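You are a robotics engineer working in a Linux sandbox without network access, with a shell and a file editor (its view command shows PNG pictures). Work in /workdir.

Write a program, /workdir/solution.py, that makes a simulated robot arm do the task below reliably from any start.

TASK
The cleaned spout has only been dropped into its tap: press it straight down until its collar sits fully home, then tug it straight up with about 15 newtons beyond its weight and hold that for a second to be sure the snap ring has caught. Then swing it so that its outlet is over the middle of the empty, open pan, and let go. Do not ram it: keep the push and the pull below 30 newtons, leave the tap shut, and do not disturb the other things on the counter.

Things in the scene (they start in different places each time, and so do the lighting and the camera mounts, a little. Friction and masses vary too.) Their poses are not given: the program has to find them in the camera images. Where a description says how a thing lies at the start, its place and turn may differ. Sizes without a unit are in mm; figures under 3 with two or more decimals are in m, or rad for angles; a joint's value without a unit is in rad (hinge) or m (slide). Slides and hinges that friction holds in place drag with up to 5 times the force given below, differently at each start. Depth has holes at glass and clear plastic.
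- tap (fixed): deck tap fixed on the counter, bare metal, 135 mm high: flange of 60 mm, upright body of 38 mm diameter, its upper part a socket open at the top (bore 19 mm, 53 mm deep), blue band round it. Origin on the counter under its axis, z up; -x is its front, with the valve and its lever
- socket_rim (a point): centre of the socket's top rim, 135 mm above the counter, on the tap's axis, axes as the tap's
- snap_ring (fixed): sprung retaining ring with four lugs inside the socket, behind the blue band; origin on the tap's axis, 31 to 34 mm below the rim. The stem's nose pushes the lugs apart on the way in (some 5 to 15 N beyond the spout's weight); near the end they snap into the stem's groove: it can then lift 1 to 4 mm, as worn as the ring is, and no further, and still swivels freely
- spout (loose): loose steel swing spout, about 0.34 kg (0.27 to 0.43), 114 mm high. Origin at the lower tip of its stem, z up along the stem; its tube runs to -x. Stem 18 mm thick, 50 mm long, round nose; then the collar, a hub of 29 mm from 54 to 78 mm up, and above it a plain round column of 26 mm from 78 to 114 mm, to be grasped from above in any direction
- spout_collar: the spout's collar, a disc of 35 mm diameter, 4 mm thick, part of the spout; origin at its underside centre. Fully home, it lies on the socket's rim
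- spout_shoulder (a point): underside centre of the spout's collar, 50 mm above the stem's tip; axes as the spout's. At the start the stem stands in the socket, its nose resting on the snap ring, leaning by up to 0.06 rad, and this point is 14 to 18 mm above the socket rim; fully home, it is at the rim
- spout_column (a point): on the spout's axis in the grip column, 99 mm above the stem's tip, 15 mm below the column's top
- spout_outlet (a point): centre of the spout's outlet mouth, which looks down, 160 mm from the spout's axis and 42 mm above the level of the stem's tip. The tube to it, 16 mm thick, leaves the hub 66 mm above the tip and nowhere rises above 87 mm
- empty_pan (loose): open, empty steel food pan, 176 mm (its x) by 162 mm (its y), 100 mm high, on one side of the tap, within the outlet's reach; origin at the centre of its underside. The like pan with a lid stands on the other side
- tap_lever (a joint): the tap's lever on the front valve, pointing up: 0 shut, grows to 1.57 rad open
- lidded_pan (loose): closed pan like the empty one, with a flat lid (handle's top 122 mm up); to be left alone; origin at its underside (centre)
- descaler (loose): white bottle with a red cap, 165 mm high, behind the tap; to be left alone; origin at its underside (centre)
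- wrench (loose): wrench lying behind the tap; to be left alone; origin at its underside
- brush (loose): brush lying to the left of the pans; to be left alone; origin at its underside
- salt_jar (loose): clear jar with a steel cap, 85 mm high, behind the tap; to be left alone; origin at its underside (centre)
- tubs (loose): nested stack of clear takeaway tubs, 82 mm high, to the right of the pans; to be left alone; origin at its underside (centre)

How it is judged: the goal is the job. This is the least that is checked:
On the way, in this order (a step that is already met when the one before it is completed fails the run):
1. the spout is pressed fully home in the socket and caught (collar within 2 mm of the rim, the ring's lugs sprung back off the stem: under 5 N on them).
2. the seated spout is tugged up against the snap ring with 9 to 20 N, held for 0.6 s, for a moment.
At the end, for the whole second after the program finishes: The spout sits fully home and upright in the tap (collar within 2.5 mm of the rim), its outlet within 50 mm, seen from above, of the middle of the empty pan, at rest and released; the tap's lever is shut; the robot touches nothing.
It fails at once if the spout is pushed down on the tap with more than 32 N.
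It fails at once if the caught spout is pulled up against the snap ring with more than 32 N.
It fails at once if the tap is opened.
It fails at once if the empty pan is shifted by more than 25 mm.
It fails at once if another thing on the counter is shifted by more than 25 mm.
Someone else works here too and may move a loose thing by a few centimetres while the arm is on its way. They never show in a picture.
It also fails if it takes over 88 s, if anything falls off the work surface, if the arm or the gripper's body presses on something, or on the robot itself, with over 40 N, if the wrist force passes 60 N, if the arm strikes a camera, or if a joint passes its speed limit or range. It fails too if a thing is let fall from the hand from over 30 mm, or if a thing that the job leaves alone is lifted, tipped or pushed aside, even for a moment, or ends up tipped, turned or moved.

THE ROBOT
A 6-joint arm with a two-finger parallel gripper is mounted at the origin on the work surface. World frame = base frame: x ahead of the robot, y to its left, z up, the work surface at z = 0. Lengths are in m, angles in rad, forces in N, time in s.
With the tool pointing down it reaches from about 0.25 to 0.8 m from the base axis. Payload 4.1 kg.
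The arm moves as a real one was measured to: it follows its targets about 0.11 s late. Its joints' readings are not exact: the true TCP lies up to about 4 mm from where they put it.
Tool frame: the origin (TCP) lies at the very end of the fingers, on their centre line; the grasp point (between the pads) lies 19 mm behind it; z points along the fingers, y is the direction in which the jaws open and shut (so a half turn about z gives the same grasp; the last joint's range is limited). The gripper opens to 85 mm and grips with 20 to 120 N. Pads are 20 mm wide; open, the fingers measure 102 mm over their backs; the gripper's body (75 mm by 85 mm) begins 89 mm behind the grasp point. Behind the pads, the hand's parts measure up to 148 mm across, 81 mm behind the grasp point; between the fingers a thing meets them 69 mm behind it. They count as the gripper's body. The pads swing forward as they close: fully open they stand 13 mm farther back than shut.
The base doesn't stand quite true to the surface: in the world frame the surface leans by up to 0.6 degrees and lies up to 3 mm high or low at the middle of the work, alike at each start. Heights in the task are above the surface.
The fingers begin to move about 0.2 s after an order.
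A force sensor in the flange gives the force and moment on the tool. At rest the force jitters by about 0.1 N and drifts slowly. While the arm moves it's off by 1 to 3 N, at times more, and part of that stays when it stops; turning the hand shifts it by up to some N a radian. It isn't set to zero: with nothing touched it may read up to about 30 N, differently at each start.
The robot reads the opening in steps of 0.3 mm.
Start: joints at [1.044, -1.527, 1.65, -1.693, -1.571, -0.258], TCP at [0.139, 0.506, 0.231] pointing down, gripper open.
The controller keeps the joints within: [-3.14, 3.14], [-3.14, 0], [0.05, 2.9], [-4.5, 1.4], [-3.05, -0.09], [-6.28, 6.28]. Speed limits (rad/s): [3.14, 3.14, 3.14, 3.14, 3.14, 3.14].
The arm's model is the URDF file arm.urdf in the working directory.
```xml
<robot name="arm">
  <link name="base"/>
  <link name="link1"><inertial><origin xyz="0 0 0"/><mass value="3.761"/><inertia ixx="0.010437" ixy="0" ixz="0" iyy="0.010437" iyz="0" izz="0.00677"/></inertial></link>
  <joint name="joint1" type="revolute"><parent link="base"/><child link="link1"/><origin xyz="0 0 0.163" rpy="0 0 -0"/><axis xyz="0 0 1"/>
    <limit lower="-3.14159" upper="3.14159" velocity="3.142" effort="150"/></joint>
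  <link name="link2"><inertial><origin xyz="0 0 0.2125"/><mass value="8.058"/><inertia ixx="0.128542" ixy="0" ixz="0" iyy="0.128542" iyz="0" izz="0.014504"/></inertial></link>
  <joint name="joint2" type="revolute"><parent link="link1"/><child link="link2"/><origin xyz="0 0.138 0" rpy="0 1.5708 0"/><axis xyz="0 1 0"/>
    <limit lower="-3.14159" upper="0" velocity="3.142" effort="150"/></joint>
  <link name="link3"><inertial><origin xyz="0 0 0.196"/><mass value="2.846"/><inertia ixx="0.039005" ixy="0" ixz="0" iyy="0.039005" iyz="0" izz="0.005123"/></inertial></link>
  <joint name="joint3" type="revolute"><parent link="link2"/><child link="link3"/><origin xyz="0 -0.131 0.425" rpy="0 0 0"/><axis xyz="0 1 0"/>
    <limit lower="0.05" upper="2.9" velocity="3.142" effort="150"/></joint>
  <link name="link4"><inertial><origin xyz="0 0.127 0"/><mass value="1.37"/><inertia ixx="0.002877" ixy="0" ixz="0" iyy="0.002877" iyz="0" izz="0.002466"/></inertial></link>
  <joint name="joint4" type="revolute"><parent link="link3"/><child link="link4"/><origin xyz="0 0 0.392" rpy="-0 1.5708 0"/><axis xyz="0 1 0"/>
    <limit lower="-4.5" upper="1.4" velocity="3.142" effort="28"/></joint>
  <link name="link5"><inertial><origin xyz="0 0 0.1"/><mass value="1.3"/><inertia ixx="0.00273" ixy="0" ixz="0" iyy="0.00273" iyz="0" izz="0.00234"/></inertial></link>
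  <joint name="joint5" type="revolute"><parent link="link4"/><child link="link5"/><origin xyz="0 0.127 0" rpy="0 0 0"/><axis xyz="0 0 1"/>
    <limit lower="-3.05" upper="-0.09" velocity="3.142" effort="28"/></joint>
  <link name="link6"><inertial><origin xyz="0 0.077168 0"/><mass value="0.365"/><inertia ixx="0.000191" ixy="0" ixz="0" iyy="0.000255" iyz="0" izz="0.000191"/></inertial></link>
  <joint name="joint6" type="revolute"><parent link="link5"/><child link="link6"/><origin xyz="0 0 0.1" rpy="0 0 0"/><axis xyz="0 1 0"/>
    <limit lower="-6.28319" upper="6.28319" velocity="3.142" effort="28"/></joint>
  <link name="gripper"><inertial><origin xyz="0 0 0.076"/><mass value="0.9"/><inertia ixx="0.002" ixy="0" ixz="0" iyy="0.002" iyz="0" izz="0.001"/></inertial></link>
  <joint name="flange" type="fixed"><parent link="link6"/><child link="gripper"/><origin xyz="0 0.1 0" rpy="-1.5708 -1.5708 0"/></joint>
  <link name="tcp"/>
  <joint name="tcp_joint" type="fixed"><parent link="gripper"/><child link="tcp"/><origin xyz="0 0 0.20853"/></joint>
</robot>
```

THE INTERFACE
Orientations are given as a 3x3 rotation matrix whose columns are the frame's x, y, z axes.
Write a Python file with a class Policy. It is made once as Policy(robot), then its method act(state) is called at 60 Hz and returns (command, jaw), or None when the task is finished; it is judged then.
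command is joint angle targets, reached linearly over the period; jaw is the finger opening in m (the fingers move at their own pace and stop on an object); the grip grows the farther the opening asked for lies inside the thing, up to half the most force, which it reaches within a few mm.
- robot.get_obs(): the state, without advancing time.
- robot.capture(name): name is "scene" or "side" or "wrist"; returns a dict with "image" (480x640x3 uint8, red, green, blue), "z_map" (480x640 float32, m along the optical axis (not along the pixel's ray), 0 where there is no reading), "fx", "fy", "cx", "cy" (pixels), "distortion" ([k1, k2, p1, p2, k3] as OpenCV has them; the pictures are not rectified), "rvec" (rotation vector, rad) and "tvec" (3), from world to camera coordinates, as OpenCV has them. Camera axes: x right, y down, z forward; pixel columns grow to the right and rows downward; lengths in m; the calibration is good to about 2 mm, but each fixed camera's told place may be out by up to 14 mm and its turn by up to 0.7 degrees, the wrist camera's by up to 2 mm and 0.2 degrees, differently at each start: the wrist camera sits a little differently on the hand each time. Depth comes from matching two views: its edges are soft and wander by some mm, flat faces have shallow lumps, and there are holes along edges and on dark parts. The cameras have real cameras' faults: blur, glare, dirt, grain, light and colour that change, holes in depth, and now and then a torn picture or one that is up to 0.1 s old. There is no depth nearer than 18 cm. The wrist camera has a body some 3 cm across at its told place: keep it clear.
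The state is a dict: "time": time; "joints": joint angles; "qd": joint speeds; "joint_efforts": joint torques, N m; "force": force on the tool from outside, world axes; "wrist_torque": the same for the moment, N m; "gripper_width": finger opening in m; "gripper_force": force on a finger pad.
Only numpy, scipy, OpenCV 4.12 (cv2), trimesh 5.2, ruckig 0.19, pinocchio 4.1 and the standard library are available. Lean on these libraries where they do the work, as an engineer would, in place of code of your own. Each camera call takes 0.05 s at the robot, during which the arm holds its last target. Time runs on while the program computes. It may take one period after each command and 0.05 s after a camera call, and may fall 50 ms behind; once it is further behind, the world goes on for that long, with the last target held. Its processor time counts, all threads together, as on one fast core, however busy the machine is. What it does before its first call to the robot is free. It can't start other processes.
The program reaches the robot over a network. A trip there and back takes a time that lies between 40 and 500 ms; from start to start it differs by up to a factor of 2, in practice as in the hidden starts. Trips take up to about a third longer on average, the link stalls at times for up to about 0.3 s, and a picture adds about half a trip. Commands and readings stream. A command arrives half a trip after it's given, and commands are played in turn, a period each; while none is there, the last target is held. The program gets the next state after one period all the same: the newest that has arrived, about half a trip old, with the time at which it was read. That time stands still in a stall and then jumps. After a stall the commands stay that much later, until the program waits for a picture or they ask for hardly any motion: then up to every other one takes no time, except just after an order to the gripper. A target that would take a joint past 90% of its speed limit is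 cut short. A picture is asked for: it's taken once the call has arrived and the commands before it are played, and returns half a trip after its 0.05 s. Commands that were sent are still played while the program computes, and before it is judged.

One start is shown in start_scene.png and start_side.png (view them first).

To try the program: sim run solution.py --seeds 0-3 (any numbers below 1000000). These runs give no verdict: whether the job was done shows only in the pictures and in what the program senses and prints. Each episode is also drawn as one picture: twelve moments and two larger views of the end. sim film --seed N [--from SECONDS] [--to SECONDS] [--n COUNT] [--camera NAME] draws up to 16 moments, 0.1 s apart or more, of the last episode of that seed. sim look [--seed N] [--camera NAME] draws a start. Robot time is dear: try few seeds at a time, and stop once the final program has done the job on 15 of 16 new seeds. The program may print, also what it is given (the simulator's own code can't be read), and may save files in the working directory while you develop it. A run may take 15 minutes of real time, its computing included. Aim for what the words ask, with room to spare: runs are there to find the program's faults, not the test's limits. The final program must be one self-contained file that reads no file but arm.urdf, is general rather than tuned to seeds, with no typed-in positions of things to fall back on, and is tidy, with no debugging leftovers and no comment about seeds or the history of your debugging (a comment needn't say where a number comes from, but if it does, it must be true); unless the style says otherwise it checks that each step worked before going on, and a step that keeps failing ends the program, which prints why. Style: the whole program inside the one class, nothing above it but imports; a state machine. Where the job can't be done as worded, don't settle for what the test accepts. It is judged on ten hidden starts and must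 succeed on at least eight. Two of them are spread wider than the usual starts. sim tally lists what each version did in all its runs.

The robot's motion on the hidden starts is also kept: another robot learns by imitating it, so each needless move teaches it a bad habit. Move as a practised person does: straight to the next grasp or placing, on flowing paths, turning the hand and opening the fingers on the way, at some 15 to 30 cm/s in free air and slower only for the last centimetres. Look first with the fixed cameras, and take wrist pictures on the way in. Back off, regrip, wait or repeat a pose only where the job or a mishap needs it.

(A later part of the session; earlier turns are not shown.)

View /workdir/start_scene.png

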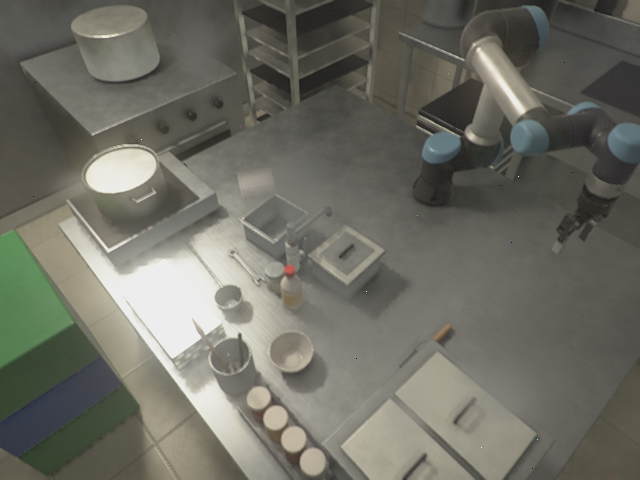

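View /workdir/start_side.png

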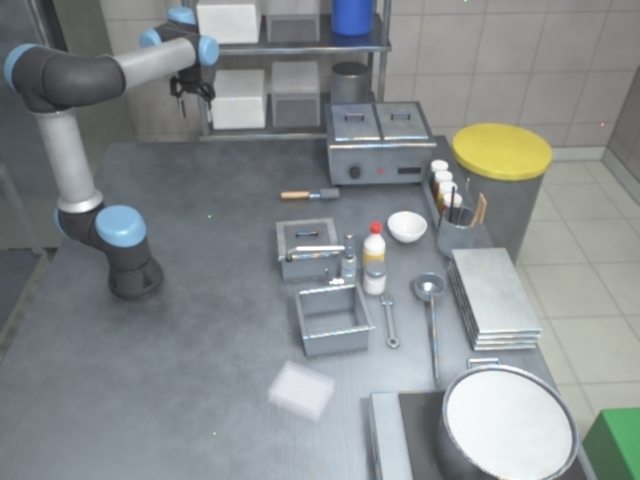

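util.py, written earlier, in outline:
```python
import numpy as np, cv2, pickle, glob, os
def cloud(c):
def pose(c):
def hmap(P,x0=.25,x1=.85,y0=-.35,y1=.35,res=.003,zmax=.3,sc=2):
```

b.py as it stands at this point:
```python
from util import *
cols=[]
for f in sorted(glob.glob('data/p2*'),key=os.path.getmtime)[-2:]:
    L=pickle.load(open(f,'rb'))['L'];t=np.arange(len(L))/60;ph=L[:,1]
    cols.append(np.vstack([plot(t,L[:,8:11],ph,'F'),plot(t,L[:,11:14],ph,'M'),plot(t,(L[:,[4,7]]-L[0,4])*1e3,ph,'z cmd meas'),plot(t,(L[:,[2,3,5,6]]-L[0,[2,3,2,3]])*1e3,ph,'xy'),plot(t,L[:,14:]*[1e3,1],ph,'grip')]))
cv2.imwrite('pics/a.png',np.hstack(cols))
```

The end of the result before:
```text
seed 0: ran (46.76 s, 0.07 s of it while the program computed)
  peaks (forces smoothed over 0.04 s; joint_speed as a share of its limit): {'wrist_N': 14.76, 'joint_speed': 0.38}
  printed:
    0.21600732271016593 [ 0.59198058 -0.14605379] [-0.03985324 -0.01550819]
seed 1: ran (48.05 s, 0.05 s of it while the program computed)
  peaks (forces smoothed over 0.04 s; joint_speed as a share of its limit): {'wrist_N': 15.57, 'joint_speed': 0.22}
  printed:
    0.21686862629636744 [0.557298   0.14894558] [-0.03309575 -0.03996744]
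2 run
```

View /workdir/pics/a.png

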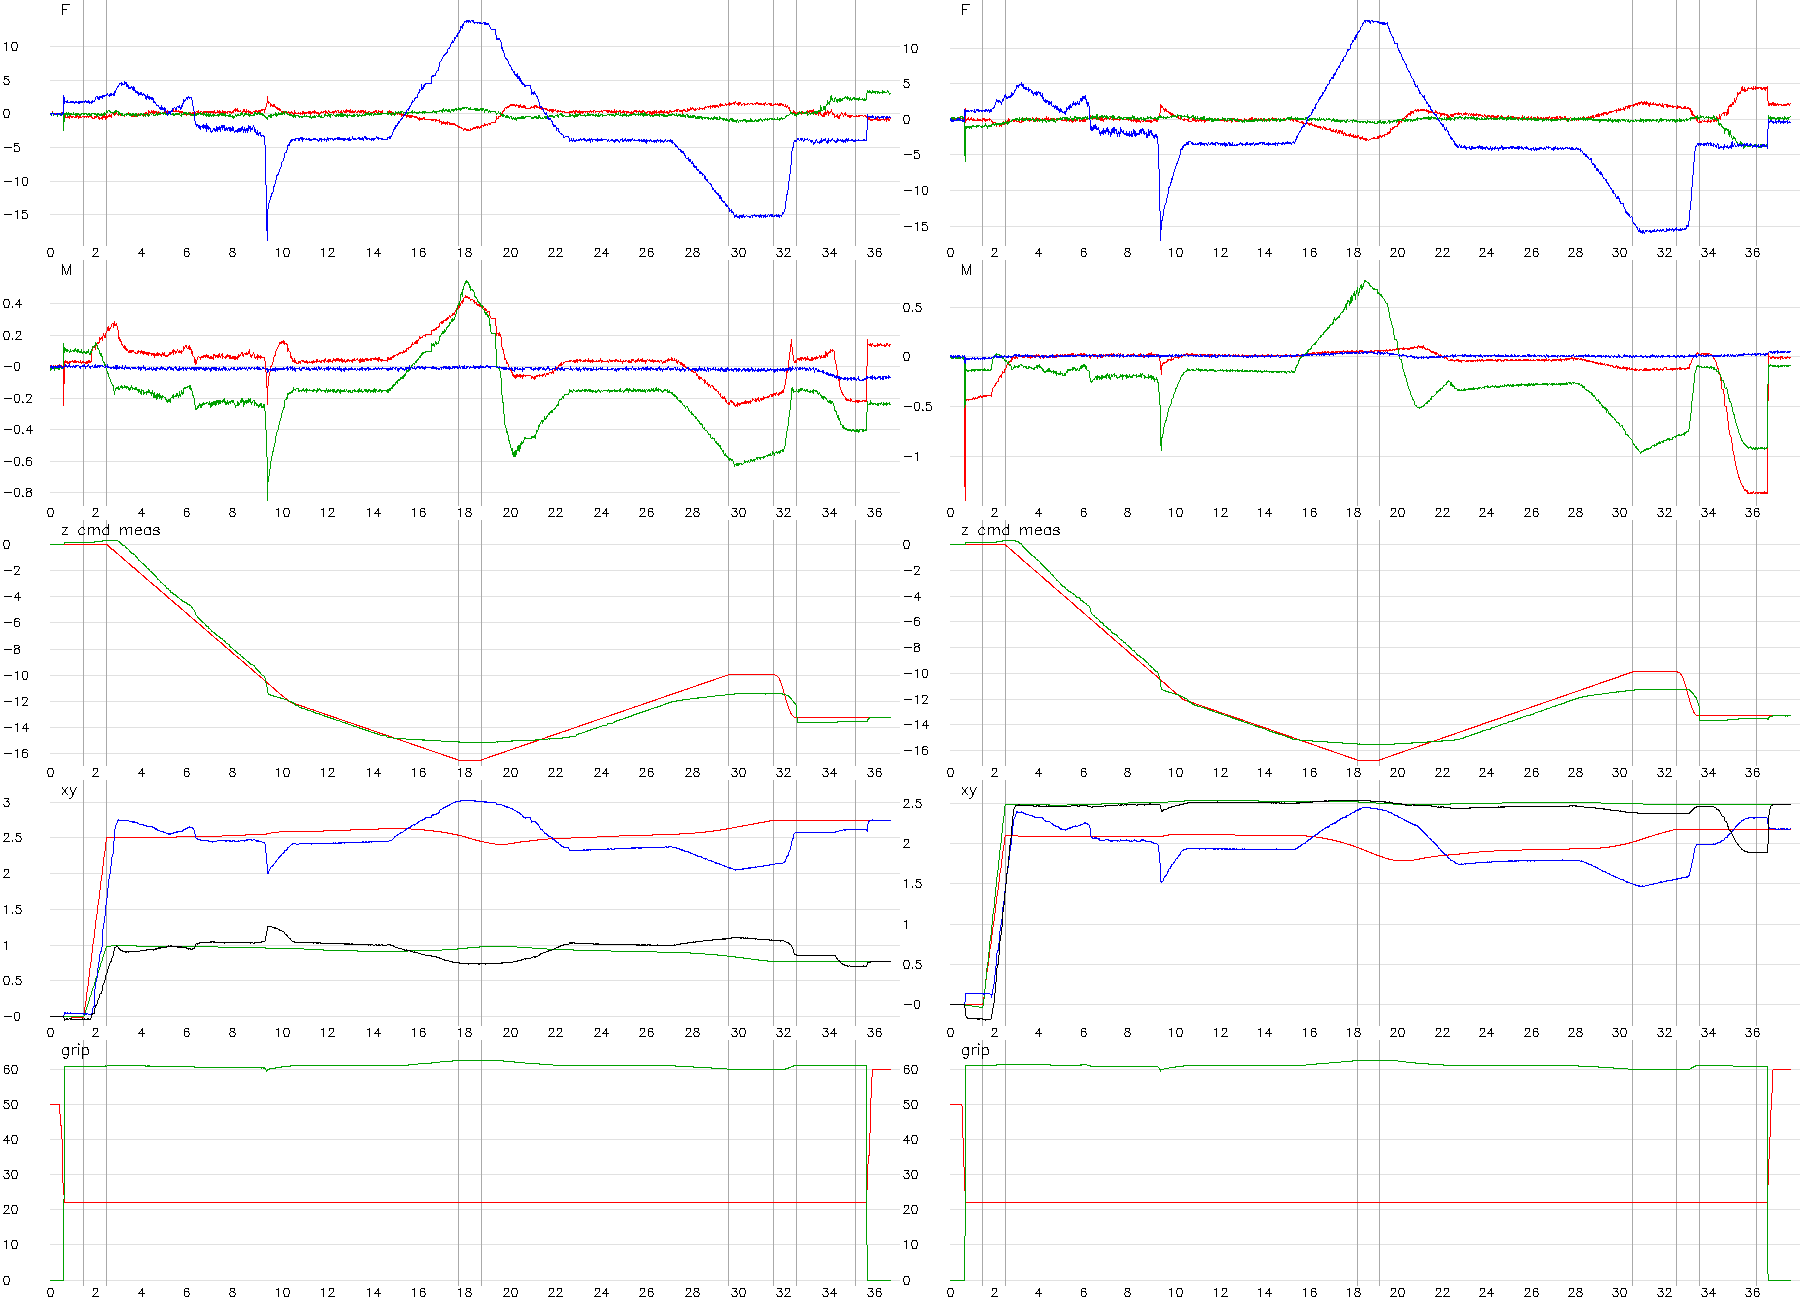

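```bash
cd /workdir; cat > a.py <<'E'
from util import *
rows=[]
for f in sorted(glob.glob('data/p2*'),key=os.path.getmtime)[:2]:
    d=pickle.load(open(f,'rb'))
    rows.append(np.hstack([w['image'][...,::-1] for w,p in d['w']]))
cv2.imwrite('pics/a.png',np.vstack(rows))
E
python3 a.py; ls -t pics | head -4
```

View /workdir/pics/a.png

```text
a.png
film_11_1.png
film_11_0.png
film_9_2.png
```

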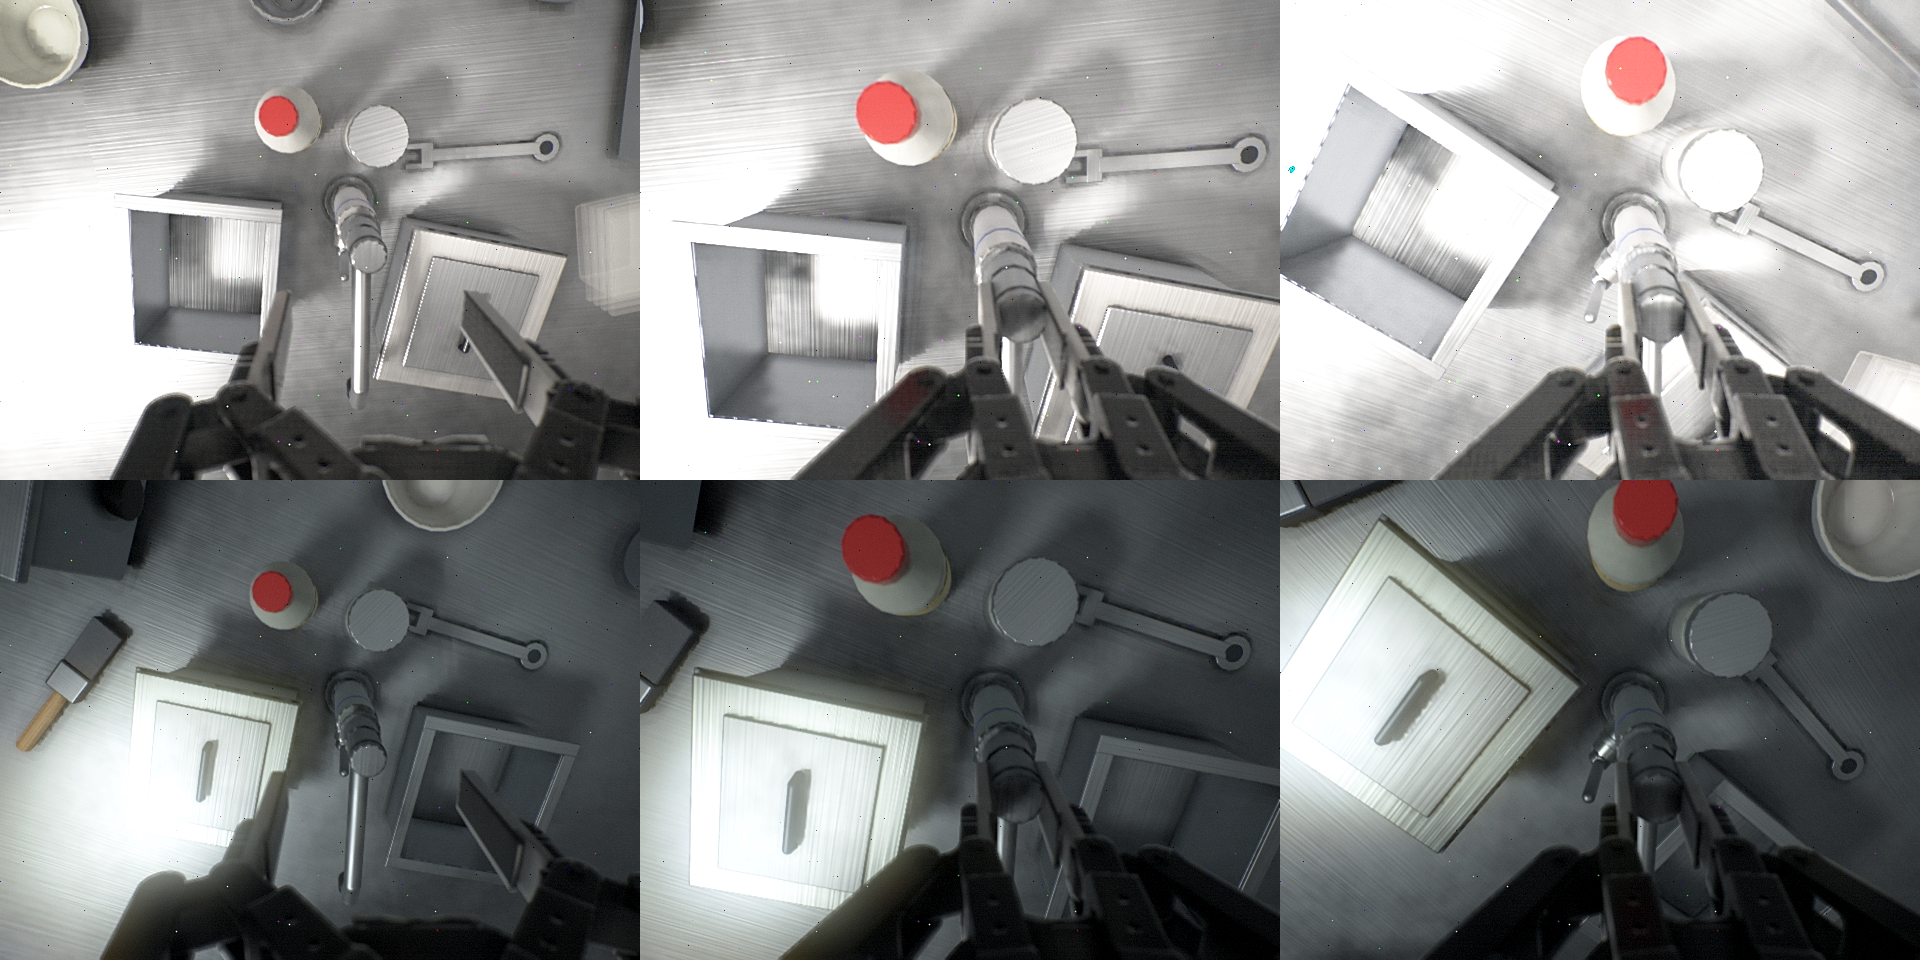

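```bash
cd /workdir; cat > solution.py <<'E'
from collections import Counter, deque

import cv2
import numpy as np
import pinocchio as pin
from ruckig import InputParameter, Ruckig, Trajectory
from scipy.optimize import least_squares
from scipy.spatial import cKDTree


class Policy:
    """Seats a swing spout in its tap, tests it with a tug and swings it over the open pan.

    A state machine. Each state is a generator that yields once per control period and
    returns the next state (None ends the program):

        survey -> approach -> locate -> grasp -> press -> tug -> swing -> release -> verify

    The hand's pose is [x, y, z, yaw, lean_x, lean_y], where the lean is how far the hand's
    axis runs along x and y per unit of height. Units are m, rad, N and s.
    """

    DT = 1 / 60
    MAX_TRIES = 3

    # The things.
    RIM_HEIGHT = 0.135
    BODY_RADIUS = 0.019
    COLUMN_RADIUS = 0.013
    TOP_ABOVE_COLLAR = 0.064
    TOP_ABOVE_PIVOT = 0.094      # the loose spout leans about a point inside the socket
    LEAST_STROKE = 0.014
    MOST_PLAY = 0.004
    OUTLET_REACH = 0.160
    NOMINAL_WEIGHT = 3.3
    PAN_HALF_SIZE = (0.088, 0.081)
    PAN_HEIGHT = 0.100
    PAN_RIM_WIDTH = 0.012

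    # The handling.
    LOOK_HEIGHT = 0.275
    GRASP_DEPTH = 0.029          # fingertips below the column's top
    JAW_OPEN = 0.060
    JAW_SHUT = 0.015
    PRESS_SPEED = 0.005
    SEAT_FORCE = 14.0
    TUG_FORCE = 15.0
    TUG_TIME = 1.1
    FORCE_CAP = 23.0

    # How far the hand yields to a vertical force.
    ARM_GIVE = 2.7e-4            # m/N, per square metre of reach
    PAD_GIVE = 4e-5              # m/N
    SENSOR_LEVER = 0.26          # from the force sensor down to the socket

    def __init__(self, robot):
        self.robot = robot
        self.model = pin.buildModelFromUrdf("arm.urdf")
        self.data = self.model.createData()
        self.tcp = self.model.getFrameId("tcp")

        self.state = self.survey()
        self.failures = Counter()
        self.obs = self.joints = self.pose = self.jaw = None
        self.delay = None        # from giving a command to seeing its effect
        self.tare = np.zeros(6)

        self.axis = None         # where the tap stands, seen from above
        self.up = None           # direction of the tap's axis
        self.heading = None      # direction of the spout's tube
        self.gap = None          # between the collar and the rim
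        self.pan = None          # middle of the open pan
        self.grasp_pose = None
        self.home_z = None       # height of the hand with the spout resting on the rim
        self.caught = False

    def act(self, state):
        self.obs = state
        if self.pose is None:
            self.joints = np.array(state["joints"], float)
            hand = self.forward(self.joints)
            yaw = np.arctan2(hand.rotation[1, 0], hand.rotation[0, 0])
            self.pose = np.r_[hand.translation, yaw, 0.0, 0.0]
            self.jaw = min(state["gripper_width"], 0.085)
        while self.state is not None:
            try:
                next(self.state)
            except StopIteration as ended:
                self.state = ended.value() if ended.value else None
            else:
                self.joints = self.inverse(self.pose)
                return self.joints.copy(), self.jaw
        return None

    def retry(self, why, state):
        """The state in which to try again, or the way out if this fault keeps coming up."""
        self.failures[why] += 1
        if self.failures[why] < self.MAX_TRIES:
            print(f"Trying again: {why}.")
            return state
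        print(f"Giving up: {why}.")
        return self.abort

    # ------------------------------------------------------------------ states

    def survey(self):
        """Find the spout roughly with a fixed camera."""
        for camera in ("scene", "side"):
            view = self.look(camera)
            found = view and self.find_spout(view[0])
            if found:
                self.axis, self.heading = found
                return self.approach
            yield
        return self.retry("no spout in the fixed cameras' pictures", self.survey)

    def approach(self):
        """Go above the spout, and time how late the arm is seen to follow."""
        goal = np.r_[self.axis, self.LOOK_HEIGHT, self.grasp_yaw(), 0.0, 0.0]
        sent, lags = [], []
        for _ in self.move(goal, speed=0.28, jaw=self.JAW_OPEN):
            sent.append(self.pose[:3].copy())
            lags.append(np.argmin(np.linalg.norm(sent[::-1] - self.hand_position(), axis=1)))
            yield
        self.delay = max(np.median(lags[len(lags) // 3:]) * self.DT, 0.25)
        return self.locate

    def locate(self):
        """Measure the tap, the spout and the pan with the wrist camera."""
        if not (yield from self.inspect()):
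            return self.retry("no clear wrist picture of the spout", self.locate)
        if self.pan is None:
            return self.retry("no open pan within the outlet's reach", self.locate)
        return self.grasp

    def grasp(self):
        """Take the column as it leans; zero the force sensor just before the pads touch."""
        yield from self.move(self.grasp_pose, speed=0.15, aligned_at=0.65)
        self.jaw = self.JAW_SHUT
        untouched = deque([self.raw_wrench()], maxlen=6)
        for _ in self.ticks(2.5):
            yield
            width = self.obs["gripper_width"]
            if width > 0.038:
                untouched.append(self.raw_wrench())
            elif 0.018 < width < 0.029 and self.obs["gripper_force"] > 35:
                self.tare = np.median(untouched, axis=0)
                return self.swing if self.caught else self.press
        return self.retry("the column is not between the pads", self.back_off)

    def press(self):
        """Right the spout and push it through the ring until the collar bears on the rim."""
        seen_home = self.grasp_pose[2] - self.gap
        stroke_end = self.grasp_pose[2] - min(self.gap, self.LEAST_STROKE)
        for _ in self.ticks(12.0):
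            if self.pose[2] <= stroke_end:
                break
            self.feed(-self.PRESS_SPEED)
            yield
        else:
            return self.retry("the stem will not pass the ring", self.back_off)

        for _ in self.ticks(10.0):
            push = self.wrench()[2]
            if push > 0.8 * self.SEAT_FORCE and self.hand_position()[2] < seen_home + 0.0025:
                self.home_z = self.hand_position()[2] + push * self.PAD_GIVE
                print(f"Pressed home with {push:.1f} N.")
                return self.tug
            self.feed(self.force_gain() * (push - self.SEAT_FORCE))
            yield
        return self.retry("the collar does not come home", self.back_off)

    def tug(self):
        """Pull against the ring and hold; meanwhile see whether the pan has been moved."""
        highest = self.home_z + self.MOST_PLAY + 0.004
        hanging = [self.NOMINAL_WEIGHT]
        held_since = None
        pan_seen = False
        for _ in self.ticks(15.0):
            if self.hand_position()[2] > highest:
                return self.retry("the ring has not caught", self.press)
            pull = -self.wrench()[2]
            if abs(pull - self.NOMINAL_WEIGHT) < 3.0:
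                hanging.append(pull)     # within the ring's play the hand bears just the weight
            tug = pull - np.median(hanging)
            self.feed(self.force_gain() * (self.TUG_FORCE - tug))

            if abs(tug - self.TUG_FORCE) > (1.5 if held_since is None else 3.0):
                held_since = None
            elif held_since is None:
                held_since = self.obs["time"]
            elif not pan_seen:
                self.update_pan(self.look("wrist"))
                pan_seen = True
            elif self.obs["time"] - held_since > self.TUG_TIME:
                print(f"The ring held a tug of {tug:.1f} N.")
                self.caught = True
                yield from self.move(self.pose_at(self.home_z), speed=0.03)
                return self.swing
            yield
        return self.retry("the tug does not steady", self.press)

    def swing(self):
        """Turn the spout about the tap's axis until its tube points at the pan's middle."""
        start, turn = self.pose[3], self.turn_to_pan()
        for share in self.profile(abs(turn), speed=0.8, acceleration=2.0):
            self.pose[3] = start + share * turn
            self.yield_sideways()
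            yield
            if abs(self.wrench()[5]) > 1.0 or np.linalg.norm(self.side_force()) > 25.0:
                return self.retry("the spout will not swing freely", self.back_off)
        return self.release

    def release(self):
        yield from self.withdraw()
        return self.verify

    def verify(self):
        """See that the spout is home and its outlet over the pan."""
        if not (yield from self.inspect()):
            return self.retry("no clear picture of the result", self.verify)
        if self.gap > 0.004:
            self.caught = False
            return self.retry("the spout has not stayed home", self.grasp)
        if abs(self.turn_to_pan()) * self.OUTLET_REACH > 0.020:
            return self.retry("the spout points past the pan's middle", self.grasp)
        outlet = self.axis + self.OUTLET_REACH * np.r_[np.cos(self.heading), np.sin(self.heading)]
        miss = np.linalg.norm(outlet - self.pan)
        verdict = "Done" if miss < 0.050 else "The pan's middle is out of the outlet's reach"
        print(f"{verdict}: the outlet is {1000 * miss:.0f} mm from the middle of the pan.")
        return None

    def back_off(self):
        """After a mishap, let go and look afresh."""
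        yield from self.withdraw()
        return self.locate

    def abort(self):
        """End with nothing in the hand."""
        if self.jaw == self.JAW_SHUT:
            yield from self.withdraw()
        return None

    # ------------------------------------------------------------------ motion

    def forward(self, joints):
        pin.framesForwardKinematics(self.model, self.data, np.asarray(joints, float))
        return self.data.oMf[self.tcp].copy()

    def inverse(self, pose):
        c, s = np.cos(pose[3]), np.sin(pose[3])
        down = np.array([[c, s, 0.0], [s, -c, 0.0], [0.0, 0.0, -1.0]])
        goal = pin.SE3(pin.exp3(np.r_[-pose[5], pose[4], 0.0]) @ down, pose[:3].copy())
        joints = self.joints.copy()
        for _ in range(3):
            error = pin.log6(self.forward(joints).actInv(goal)).vector
            jacobian = pin.computeFrameJacobian(self.model, self.data, joints, self.tcp)
            joints += np.linalg.solve(jacobian, error)
        return joints

    def hand_position(self):
        return self.forward(self.obs["joints"]).translation

    def grasp_yaw(self):
        """Jaws across the tube, and the camera behind the tap, where it sees both pans."""
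        return self.wrap(self.heading - np.pi)

    def turn_to_pan(self):
        dx, dy = self.pan - self.axis
        return self.wrap(np.arctan2(dy, dx) - self.heading)

    def pose_at(self, z):
        """The present pose, shifted along the tap's axis to the height z."""
        return self.pose + np.r_[(z - self.pose[2]) * self.up, 0.0, 0.0, 0.0]

    @staticmethod
    def wrap(angle):
        return (angle + np.pi) % (2 * np.pi) - np.pi

    def ticks(self, seconds):
        return range(int(np.ceil(seconds / self.DT)))

    def profile(self, length, speed, acceleration):
        """The share of a jerk-limited move that is done after each period."""
        length = max(length, 1e-6)
        request, path = InputParameter(1), Trajectory(1)
        request.current_position, request.target_position = [0.0], [length]
        request.max_velocity, request.max_acceleration = [speed], [acceleration]
        request.max_jerk = [5 * acceleration]
        Ruckig(1).calculate(request, path)
        for tick in self.ticks(path.duration):
            yield path.at_time(min((tick + 1) * self.DT, path.duration))[0][0] / length

    def move(self, goal, speed, jaw=None, aligned_at=None):
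        """Go straight to a pose, or curve into line above it by the share aligned_at of the way."""
        start, way, first_jaw = self.pose.copy(), goal - self.pose, self.jaw
        length = max(np.linalg.norm(way[:3]), 0.15 * abs(way[3]))
        for share in self.profile(length, speed, acceleration=0.6):
            shares = np.full(6, share)
            if aligned_at is not None:
                shares[[0, 1, 3, 4, 5]] = 1 - max(1 - share / aligned_at, 0.0) ** 2
            self.pose = start + shares * way
            if jaw is not None:
                self.jaw = first_jaw + share * (jaw - first_jaw)
            yield

    def withdraw(self):
        """Open the jaws and, once they are off the column, rise clear of it."""
        self.jaw = self.JAW_OPEN
        for _ in self.ticks(2.0):
            yield
            if self.obs["gripper_width"] > 0.030:
                break
        yield from self.move(self.pose_at(self.LOOK_HEIGHT), speed=0.2)

    # ------------------------------------------------------------------ force

    def raw_wrench(self):
        return np.r_[self.obs["force"], self.obs["wrist_torque"]]

    def wrench(self):
        return self.raw_wrench() - self.tare

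    def side_force(self):
        """The socket's sideways force, from the moments: turning the hand shifts them least."""
        moment = self.wrench()[3:]
        return np.r_[-moment[1], moment[0]] / self.SENSOR_LEVER

    def arm_give(self):
        return self.ARM_GIVE * (self.pose[0] ** 2 + self.pose[1] ** 2)

    def force_gain(self):
        """Speed per newton of error that hardly overshoots in spite of the delay."""
        return 0.42 * (self.arm_give() + self.PAD_GIVE) / self.delay

    def yield_sideways(self):
        force = self.side_force()
        excess = force - np.clip(force, -1.0, 1.0)
        self.pose[:2] += np.clip(self.force_gain() * excess, -0.003, 0.003) * self.DT

    def feed(self, speed):
        """One period's motion along the tap's axis, bringing the held spout into line with it.

        The target never leads the hand's last known place by more than would make FORCE_CAP,
        so that neither a jam nor a stalled link can ram the spout.
        """
        lead = (self.pose[2] - self.hand_position()[2]) * np.sign(speed)
        room = max(self.FORCE_CAP * self.arm_give() - lead, 0.0)
        step = np.sign(speed) * min(abs(speed) * self.DT, 0.3 * room)
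        self.pose = self.pose_at(self.pose[2] + step)

        righting = 0.05 * (self.up[:2] - self.pose[4:])
        self.pose[4:] += righting
        self.pose[:2] += righting * (self.TOP_ABOVE_PIVOT - self.GRASP_DEPTH)
        self.yield_sideways()

    # ------------------------------------------------------------------ vision

    def look(self, camera):
        """A picture's points as (x, y, height above the counter) and the counter's plane.

        The plane (a, b, c) is z = a x + b y + c. None if the picture does not show the counter.
        """
        shot = self.robot.capture(camera)
        rows, columns = np.nonzero(shot["z_map"] > 0)
        if len(rows) < 5000:
            return None
        lens = np.array([[shot["fx"], 0, shot["cx"]], [0, shot["fy"], shot["cy"]], [0, 0, 1]])
        pixels = np.c_[columns, rows].astype(np.float32)[:, None]
        rays = cv2.undistortPoints(pixels, lens, np.asarray(shot["distortion"], float))[:, 0]
        points = np.c_[rays, np.ones(len(rays))] * shot["z_map"][rows, columns][:, None]
        points = (points - shot["tvec"]) @ cv2.Rodrigues(np.asarray(shot["rvec"], float))[0]
        reach = np.hypot(points[:, 0], points[:, 1])
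        points = points[(reach > 0.2) & (reach < 1.0) & (points[:, 0] > 0) & (points[:, 2] > -0.06)]

        sample = points[::11]
        terms = np.c_[sample[:, :2], np.ones(len(sample))]
        plane = np.zeros(3)
        for tolerance in (0.045, 0.015, 0.008, 0.004):
            flat = np.abs(sample[:, 2] - terms @ plane) < tolerance
            if flat.sum() < 300:
                return None
            plane = np.linalg.lstsq(terms[flat], sample[flat, 2], rcond=None)[0]
        points[:, 2] -= points[:, :2] @ plane[:2] + plane[2]
        return points, plane

    def inspect(self):
        """Let the arm come to rest and measure from above; returns whether the spout was seen."""
        yield from self.ticks(0.22)
        view = self.look("wrist")
        if view is None or not self.measure_spout(*view):
            return False
        self.update_pan(view)
        return True

    @staticmethod
    def layer(points, low, high):
        return points[(points[:, 2] > low) & (points[:, 2] < high)]

    @staticmethod
    def ring(points, centre, inner, outer):
        distance = np.hypot(points[:, 0] - centre[0], points[:, 1] - centre[1])
        return points[(distance >= inner) & (distance < outer)]

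    def find_spout(self, points):
        """Place and heading of a slim post of the spout's height with one arm, or None."""
        tall = self.layer(points, 0.155, 0.28)
        tops = self.ring(self.layer(tall, 0.195, 0.23), (0, 0), 0.25, 0.82)
        if len(tops) == 0:
            return None
        tree = cKDTree(tall[:, :2])
        best, best_score = None, 0.55
        for top in tops[np.unique(np.round(tops[:, :2] / 0.02), axis=0, return_index=True)[1]]:
            post = tall[tree.query_ball_point(top[:2], 0.025)]
            height = post[:, 2].max()
            if height > 0.235 or len(post) < 25:
                continue
            centre = post[post[:, 2] > height - 0.015, :2].mean(axis=0)
            around = self.ring(tall[tree.query_ball_point(centre, 0.16)], centre, 0.04, 0.16)
            heading, filled = self.find_tube(around, centre)
            offsets = self.layer(around, 0.185, 0.28)[:, :2] - centre
            aside = np.abs(self.wrap(np.arctan2(offsets[:, 1], offsets[:, 0]) - heading)) > 0.4
            score = filled - aside.sum() / 60
            if score > best_score:
                best, best_score = (centre, heading), score
        return best

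    def find_tube(self, points, centre):
        """Heading of the ray from the centre that the points fill best, and the share filled."""
        offsets = self.ring(points, centre, 0.04, 0.15)[:, :2] - centre
        if len(offsets) < 10:
            return 0.0, 0.0
        offsets = offsets[::1 + len(offsets) // 600]
        distance = np.linalg.norm(offsets, axis=1)
        headings = np.radians(np.arange(0, 360, 3))
        turn = self.wrap(np.arctan2(offsets[:, 1], offsets[:, 0]) - headings[:, None])
        on_ray = np.abs(turn) * distance < 0.011
        stretches = ((distance - 0.04) // 0.01)[:, None] == np.arange(11)
        filled = (on_ray @ stretches).mean(axis=1)
        best = np.argmax(filled + on_ray.mean(axis=1))
        dx, dy = offsets[on_ray[best]].mean(axis=0)
        return np.arctan2(dy, dx), filled[best]

    @staticmethod
    def fit_circle(points, guess, radius):
        """Centre of an upright cylinder of known radius, or None if the points are not on one."""
        if len(points) < 40:
            return None
        fit = least_squares(lambda centre: np.linalg.norm(points[:, :2] - centre, axis=1) - radius,
                            guess, loss="cauchy", f_scale=0.001)
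        return fit.x if np.median(np.abs(fit.fun)) < 0.0015 else None

    def measure_spout(self, points, plane):
        """Update the tap's axis, the spout's pose and the grasp; returns whether all was seen."""
        near = self.layer(self.ring(points, self.axis, 0, 0.08), 0.08, 0.235)
        high = self.layer(near, 0.19, 0.235)
        if len(high) < 200:
            return False
        top = np.median(high[high[:, 2] > np.percentile(high[:, 2], 90) - 0.003, 2])
        middle = np.median(self.layer(high, top - 0.002, top + 0.002)[:, :2], axis=0)
        post = self.ring(near, middle, 0, 0.028)
        column = self.fit_circle(self.layer(post, top - 0.030, top - 0.006), middle, self.COLUMN_RADIUS)
        body = self.fit_circle(self.layer(post, 0.09, 0.13), middle, self.BODY_RADIUS)
        if column is None or body is None or np.linalg.norm(column - body) > 0.007:
            return False
        heading, filled = self.find_tube(self.layer(points, top - 0.044, top - 0.02), column)
        if filled < 0.6:
            return False
        rim = self.layer(self.ring(post, body, 0.011, 0.018), self.RIM_HEIGHT - 0.005, self.RIM_HEIGHT + 0.005)
        rim_height = np.median(rim[:, 2]) if len(rim) > 20 else self.RIM_HEIGHT

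        self.axis, self.heading = body, heading
        self.up = np.r_[-plane[:2], 1.0]
        self.gap = top - self.TOP_ABOVE_COLLAR - rim_height
        lean = (column - body) / (self.TOP_ABOVE_PIVOT - 0.018)
        place = body + lean * (self.TOP_ABOVE_PIVOT - self.GRASP_DEPTH)
        z = plane @ np.r_[body, 1.0] + top - self.GRASP_DEPTH
        self.grasp_pose = np.r_[place, z, self.grasp_yaw(), lean]
        return True

    def update_pan(self, view):
        """Match the open pan's rim near the tap; the last place stands if too little of it shows."""
        if view is None:
            return
        cell, half_map, half_pattern = 0.003, 116, 44
        rim = self.layer(view[0], self.PAN_HEIGHT - 0.006, self.PAN_HEIGHT + 0.012)[:, :2] - self.axis
        edges = (np.arange(-half_map, half_map + 2) - 0.5) * cell
        seen = (np.histogram2d(*rim.T, bins=(edges, edges))[0] > 0).astype(np.float32)

        x, y = np.mgrid[-half_pattern:half_pattern + 1, -half_pattern:half_pattern + 1] * cell
        best_score = 0.2
        for angle in np.radians(np.arange(0, 180, 4)):
            c, s = np.cos(angle), np.sin(angle)
            outside = np.maximum(np.abs(c * x + s * y) - self.PAN_HALF_SIZE[0],
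                                 np.abs(c * y - s * x) - self.PAN_HALF_SIZE[1])
            on_rim = (outside < 0) & (outside > -self.PAN_RIM_WIDTH)
            clear = (outside < -self.PAN_RIM_WIDTH - 0.006) | ((outside > 0.003) & (outside < 0.009))
            pattern = (on_rim.astype(np.float32) - clear) / np.float32(on_rim.sum())
            _, score, _, (column, row) = cv2.minMaxLoc(cv2.matchTemplate(seen, pattern, cv2.TM_CCORR))
            if score > best_score:
                best_score = score
                self.pan = self.axis + (np.r_[row, column] + half_pattern - half_map) * cell
E
cat > off.py <<'E'
from util import *
import time,sys
src=open('solution.py').read()+"        self.score=best_score\n"
exec(src)
class R:
    def capture(s,n): return s.shot
r=R()
for f in sorted(glob.glob(sys.argv[1]),key=os.path.getmtime):
    d=pickle.load(open(f,'rb')); p=Policy(r); print(f)
    for c in('side','scene'):
        r.shot=d[c];t=time.process_time();o=p.find_spout(p.look(c)[0]);print(' ',c,o,round(time.process_time()-t,2))
    p.axis=o[0]
    for w,_ in d.get('w',[]):
        r.shot=w;t=time.process_time();v=p.look('w');ok=p.measure_spout(*v) if _[2]>.25 else None;p.update_pan(v)
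        print('  ',ok,p.axis,round(p.heading,3),round(p.gap*1e3,1),p.grasp_pose[4:],'pan',p.pan,round(p.score,2),round(np.linalg.norm(p.pan-p.axis),3),round(time.process_time()-t,2))
E
OMP_NUM_THREADS=1 python3 off.py 'data/p*'
cat > dev.py <<'E'
import sys; sys.path.insert(0,'/workdir')
import numpy as np, pickle
import solution
class Rec:
    def __init__(s,r): s.r=r; s.shots=[]
    def capture(s,n):
        c=s.r.capture(n); s.shots.append((n,c)); return c
class Policy(solution.Policy):
    def __init__(s,r):
        super().__init__(Rec(r)); s.L=[]; s.names=[]; s.times=[]
    def update_pan(s,v):
        super().update_pan(v); print('  axis',np.round(s.axis,4),'head %.3f gap %.1f'%(s.heading,s.gap*1e3),'lean',np.round(s.grasp_pose[4:],3),'pan',None if s.pan is None else np.round(s.pan,3))
    def act(s,o):
        out=super().act(o)
        if out is None:
            print('  delay %.2f'%(s.delay or 0),' '.join('%s@%.1f'%x for x in zip(s.names,s.times)))
            pickle.dump({'L':np.array(s.L),'shots':s.robot.shots,'names':s.names},open('data/d_%08d.pkl'%int(abs(s.robot.shots[0][1]['tvec'][0])*1e8),'wb'))
        else:
            n=s.state.__name__
            if not s.names or s.names[-1]!=n: s.names.append(n); s.times.append(o['time'])
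            s.L.append(np.r_[o['time'],len(s.names)-1,s.pose[:3],s.hand_position(),s.raw_wrench(),o['gripper_width'],o['gripper_force'],s.tare])
        return out
E
cat > b.py <<'E'
from util import *
import sys
cols=[]
for f in sorted(glob.glob('data/d_*'),key=os.path.getmtime)[-int(sys.argv[1]):]:
    d=pickle.load(open(f,'rb'));L=d['L'];L=L[L[:,1]>=3];t=L[:,0];ph=L[:,1];W=L[:,8:14]-L[-1,16:]
    cols.append(np.hstack([plot(t,W[:,:3],ph,'F '+f,700,230),plot(t,W[:,3:],ph,'M',550,230),plot(t,np.minimum(L[:,[4,7]]-L[:,7].min(),.022)*1e3,ph,'z cmd meas',550,230)]))
cv2.imwrite('pics/a.png',np.vstack(cols))
E
```

```text
data/p0_40431594.pkl
  side (array([ 0.6004, -0.0716]), np.float64(2.9590150279691967)) 0.12
  scene (array([ 0.5803, -0.0678]), np.float64(2.978288352411326)) 0.1
data/p0_43691565.pkl
  side (array([0.5636, 0.1357]), np.float64(-2.9347770973653433)) 0.1
  scene (array([0.5681, 0.1475]), np.float64(-2.8039981118661754)) 0.1
data/p0_43842704.pkl
  side (array([ 0.6149, -0.0704]), np.float64(3.0688656045433853)) 0.1
  scene (array([ 0.6123, -0.0707]), np.float64(-3.1085358221741997)) 0.11
data/p0_39127298.pkl
  side (array([ 0.5829, -0.1553]), np.float64(2.9918357636179476)) 0.12
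  scene (array([ 0.5854, -0.1462]), np.float64(3.031023160990768)) 0.08
data/p0_38972299.pkl
  side (array([ 0.6013, -0.0664]), np.float64(-3.1133044320048016)) 0.08
  scene (array([ 0.5982, -0.0693]), np.float64(3.099492601171976)) 0.08
data/p0_44309760.pkl
  side (array([0.5365, 0.1803]), np.float64(-3.089166899975872)) 0.1
  scene (array([0.5458, 0.1576]), np.float64(3.086384873871341)) 0.1
data/p1_43691565.pkl
  side (array([0.5636, 0.1357]), np.float64(-2.9347770973653433)) 0.09
  scene (array([0.5681, 0.1475]), np.float64(-2.8039981118661754)) 0.08
   True [0.559 0.146] -2.817 16.9 [-0.0267 -0.0392] pan [ 0.514 -0.016] 0.78 0.168 0.12
   None [0.559 0.146] -2.817 16.9 [-0.0267 -0.0392] pan [ 0.514 -0.016] 0.61 0.168 0.12
   True [0.5567 0.1491] -2.801 16.6 [-0.0269 -0.0355] pan [ 0.5117 -0.0159] 0.82 0.171 0.14
   None [0.5567 0.1491] -2.801 16.6 [-0.0269 -0.0355] pan [ 0.5117 -0.0159] 0.81 0.171 0.11
data/p1_39127298.pkl
  side (array([ 0.5829, -0.1553]), np.float64(2.9918357636179476)) 0.12
  scene (array([ 0.5854, -0.1462]), np.float64(3.031023160990768)) 0.07
   True [ 0.5939 -0.1477] 3.038 15.3 [-0.044  -0.0324] pan [0.5339 0.0173] 0.58 0.176 0.12
   None [ 0.5939 -0.1477] 3.038 15.3 [-0.044  -0.0324] pan [0.5339 0.0173] 0.55 0.176 0.1
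   True [ 0.5918 -0.1462] 3.053 15.3 [-0.0323 -0.0207] pan [0.5348 0.0188] 0.82 0.175 0.11
   None [ 0.5918 -0.1462] 3.053 15.3 [-0.0323 -0.0207] pan [0.5318 0.0188] 0.81 0.176 0.1
data/p1_40431594.pkl
  side (array([ 0.6004, -0.0716]), np.float64(2.9590150279691967)) 0.07
  scene (array([ 0.5803, -0.0678]), np.float64(2.978288352411326)) 0.1
   True [ 0.5878 -0.0829] 2.951 13.8 [-0.0262  0.0089] pan [ 0.4888 -0.1969] 0.7 0.151 0.11
   None [ 0.5878 -0.0829] 2.951 13.8 [-0.0262  0.0089] pan [ 0.4888 -0.1969] 0.55 0.151 0.09
   True [ 0.5862 -0.0806] 2.959 14.0 [-0.0391  0.0057] pan [ 0.4842 -0.1946] 0.8 0.153 0.12
   None [ 0.5862 -0.0806] 2.959 14.0 [-0.0391  0.0057] pan [ 0.4872 -0.1946] 0.81 0.151 0.1
data/p2_39127298.pkl
  side (array([ 0.5843, -0.1525]), np.float64(3.0084926338803752)) 0.08
  scene (array([ 0.5851, -0.1516]), np.float64(2.9901788355173675)) 0.1
   True [ 0.592  -0.1462] 3.062 15.3 [-0.0404 -0.0143] pan [0.532  0.0188] 0.79 0.176 0.13
   None [ 0.592  -0.1462] 3.062 15.3 [-0.0404 -0.0143] pan [0.535  0.0188] 0.8 0.175 0.11
   None [ 0.592  -0.1462] 3.062 15.3 [-0.0404 -0.0143] pan [0.535  0.0188] 0.82 0.175 0.11
data/p2_43691565.pkl
  side (array([0.565 , 0.1583]), np.float64(-2.7034376175214905)) 0.09
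  scene (array([0.5675, 0.1479]), np.float64(-2.8030123980125956)) 0.09
   True [0.5573 0.1489] -2.805 16.8 [-0.0335 -0.0395] pan [ 0.5123 -0.0161] 0.82 0.171 0.11
   None [0.5573 0.1489] -2.805 16.8 [-0.0335 -0.0395] pan [ 0.5123 -0.0131] 0.44 0.168 0.09
   None [0.5573 0.1489] -2.805 16.8 [-0.0335 -0.0395] pan [ 0.5123 -0.0131] 0.24 0.168 0.09
```

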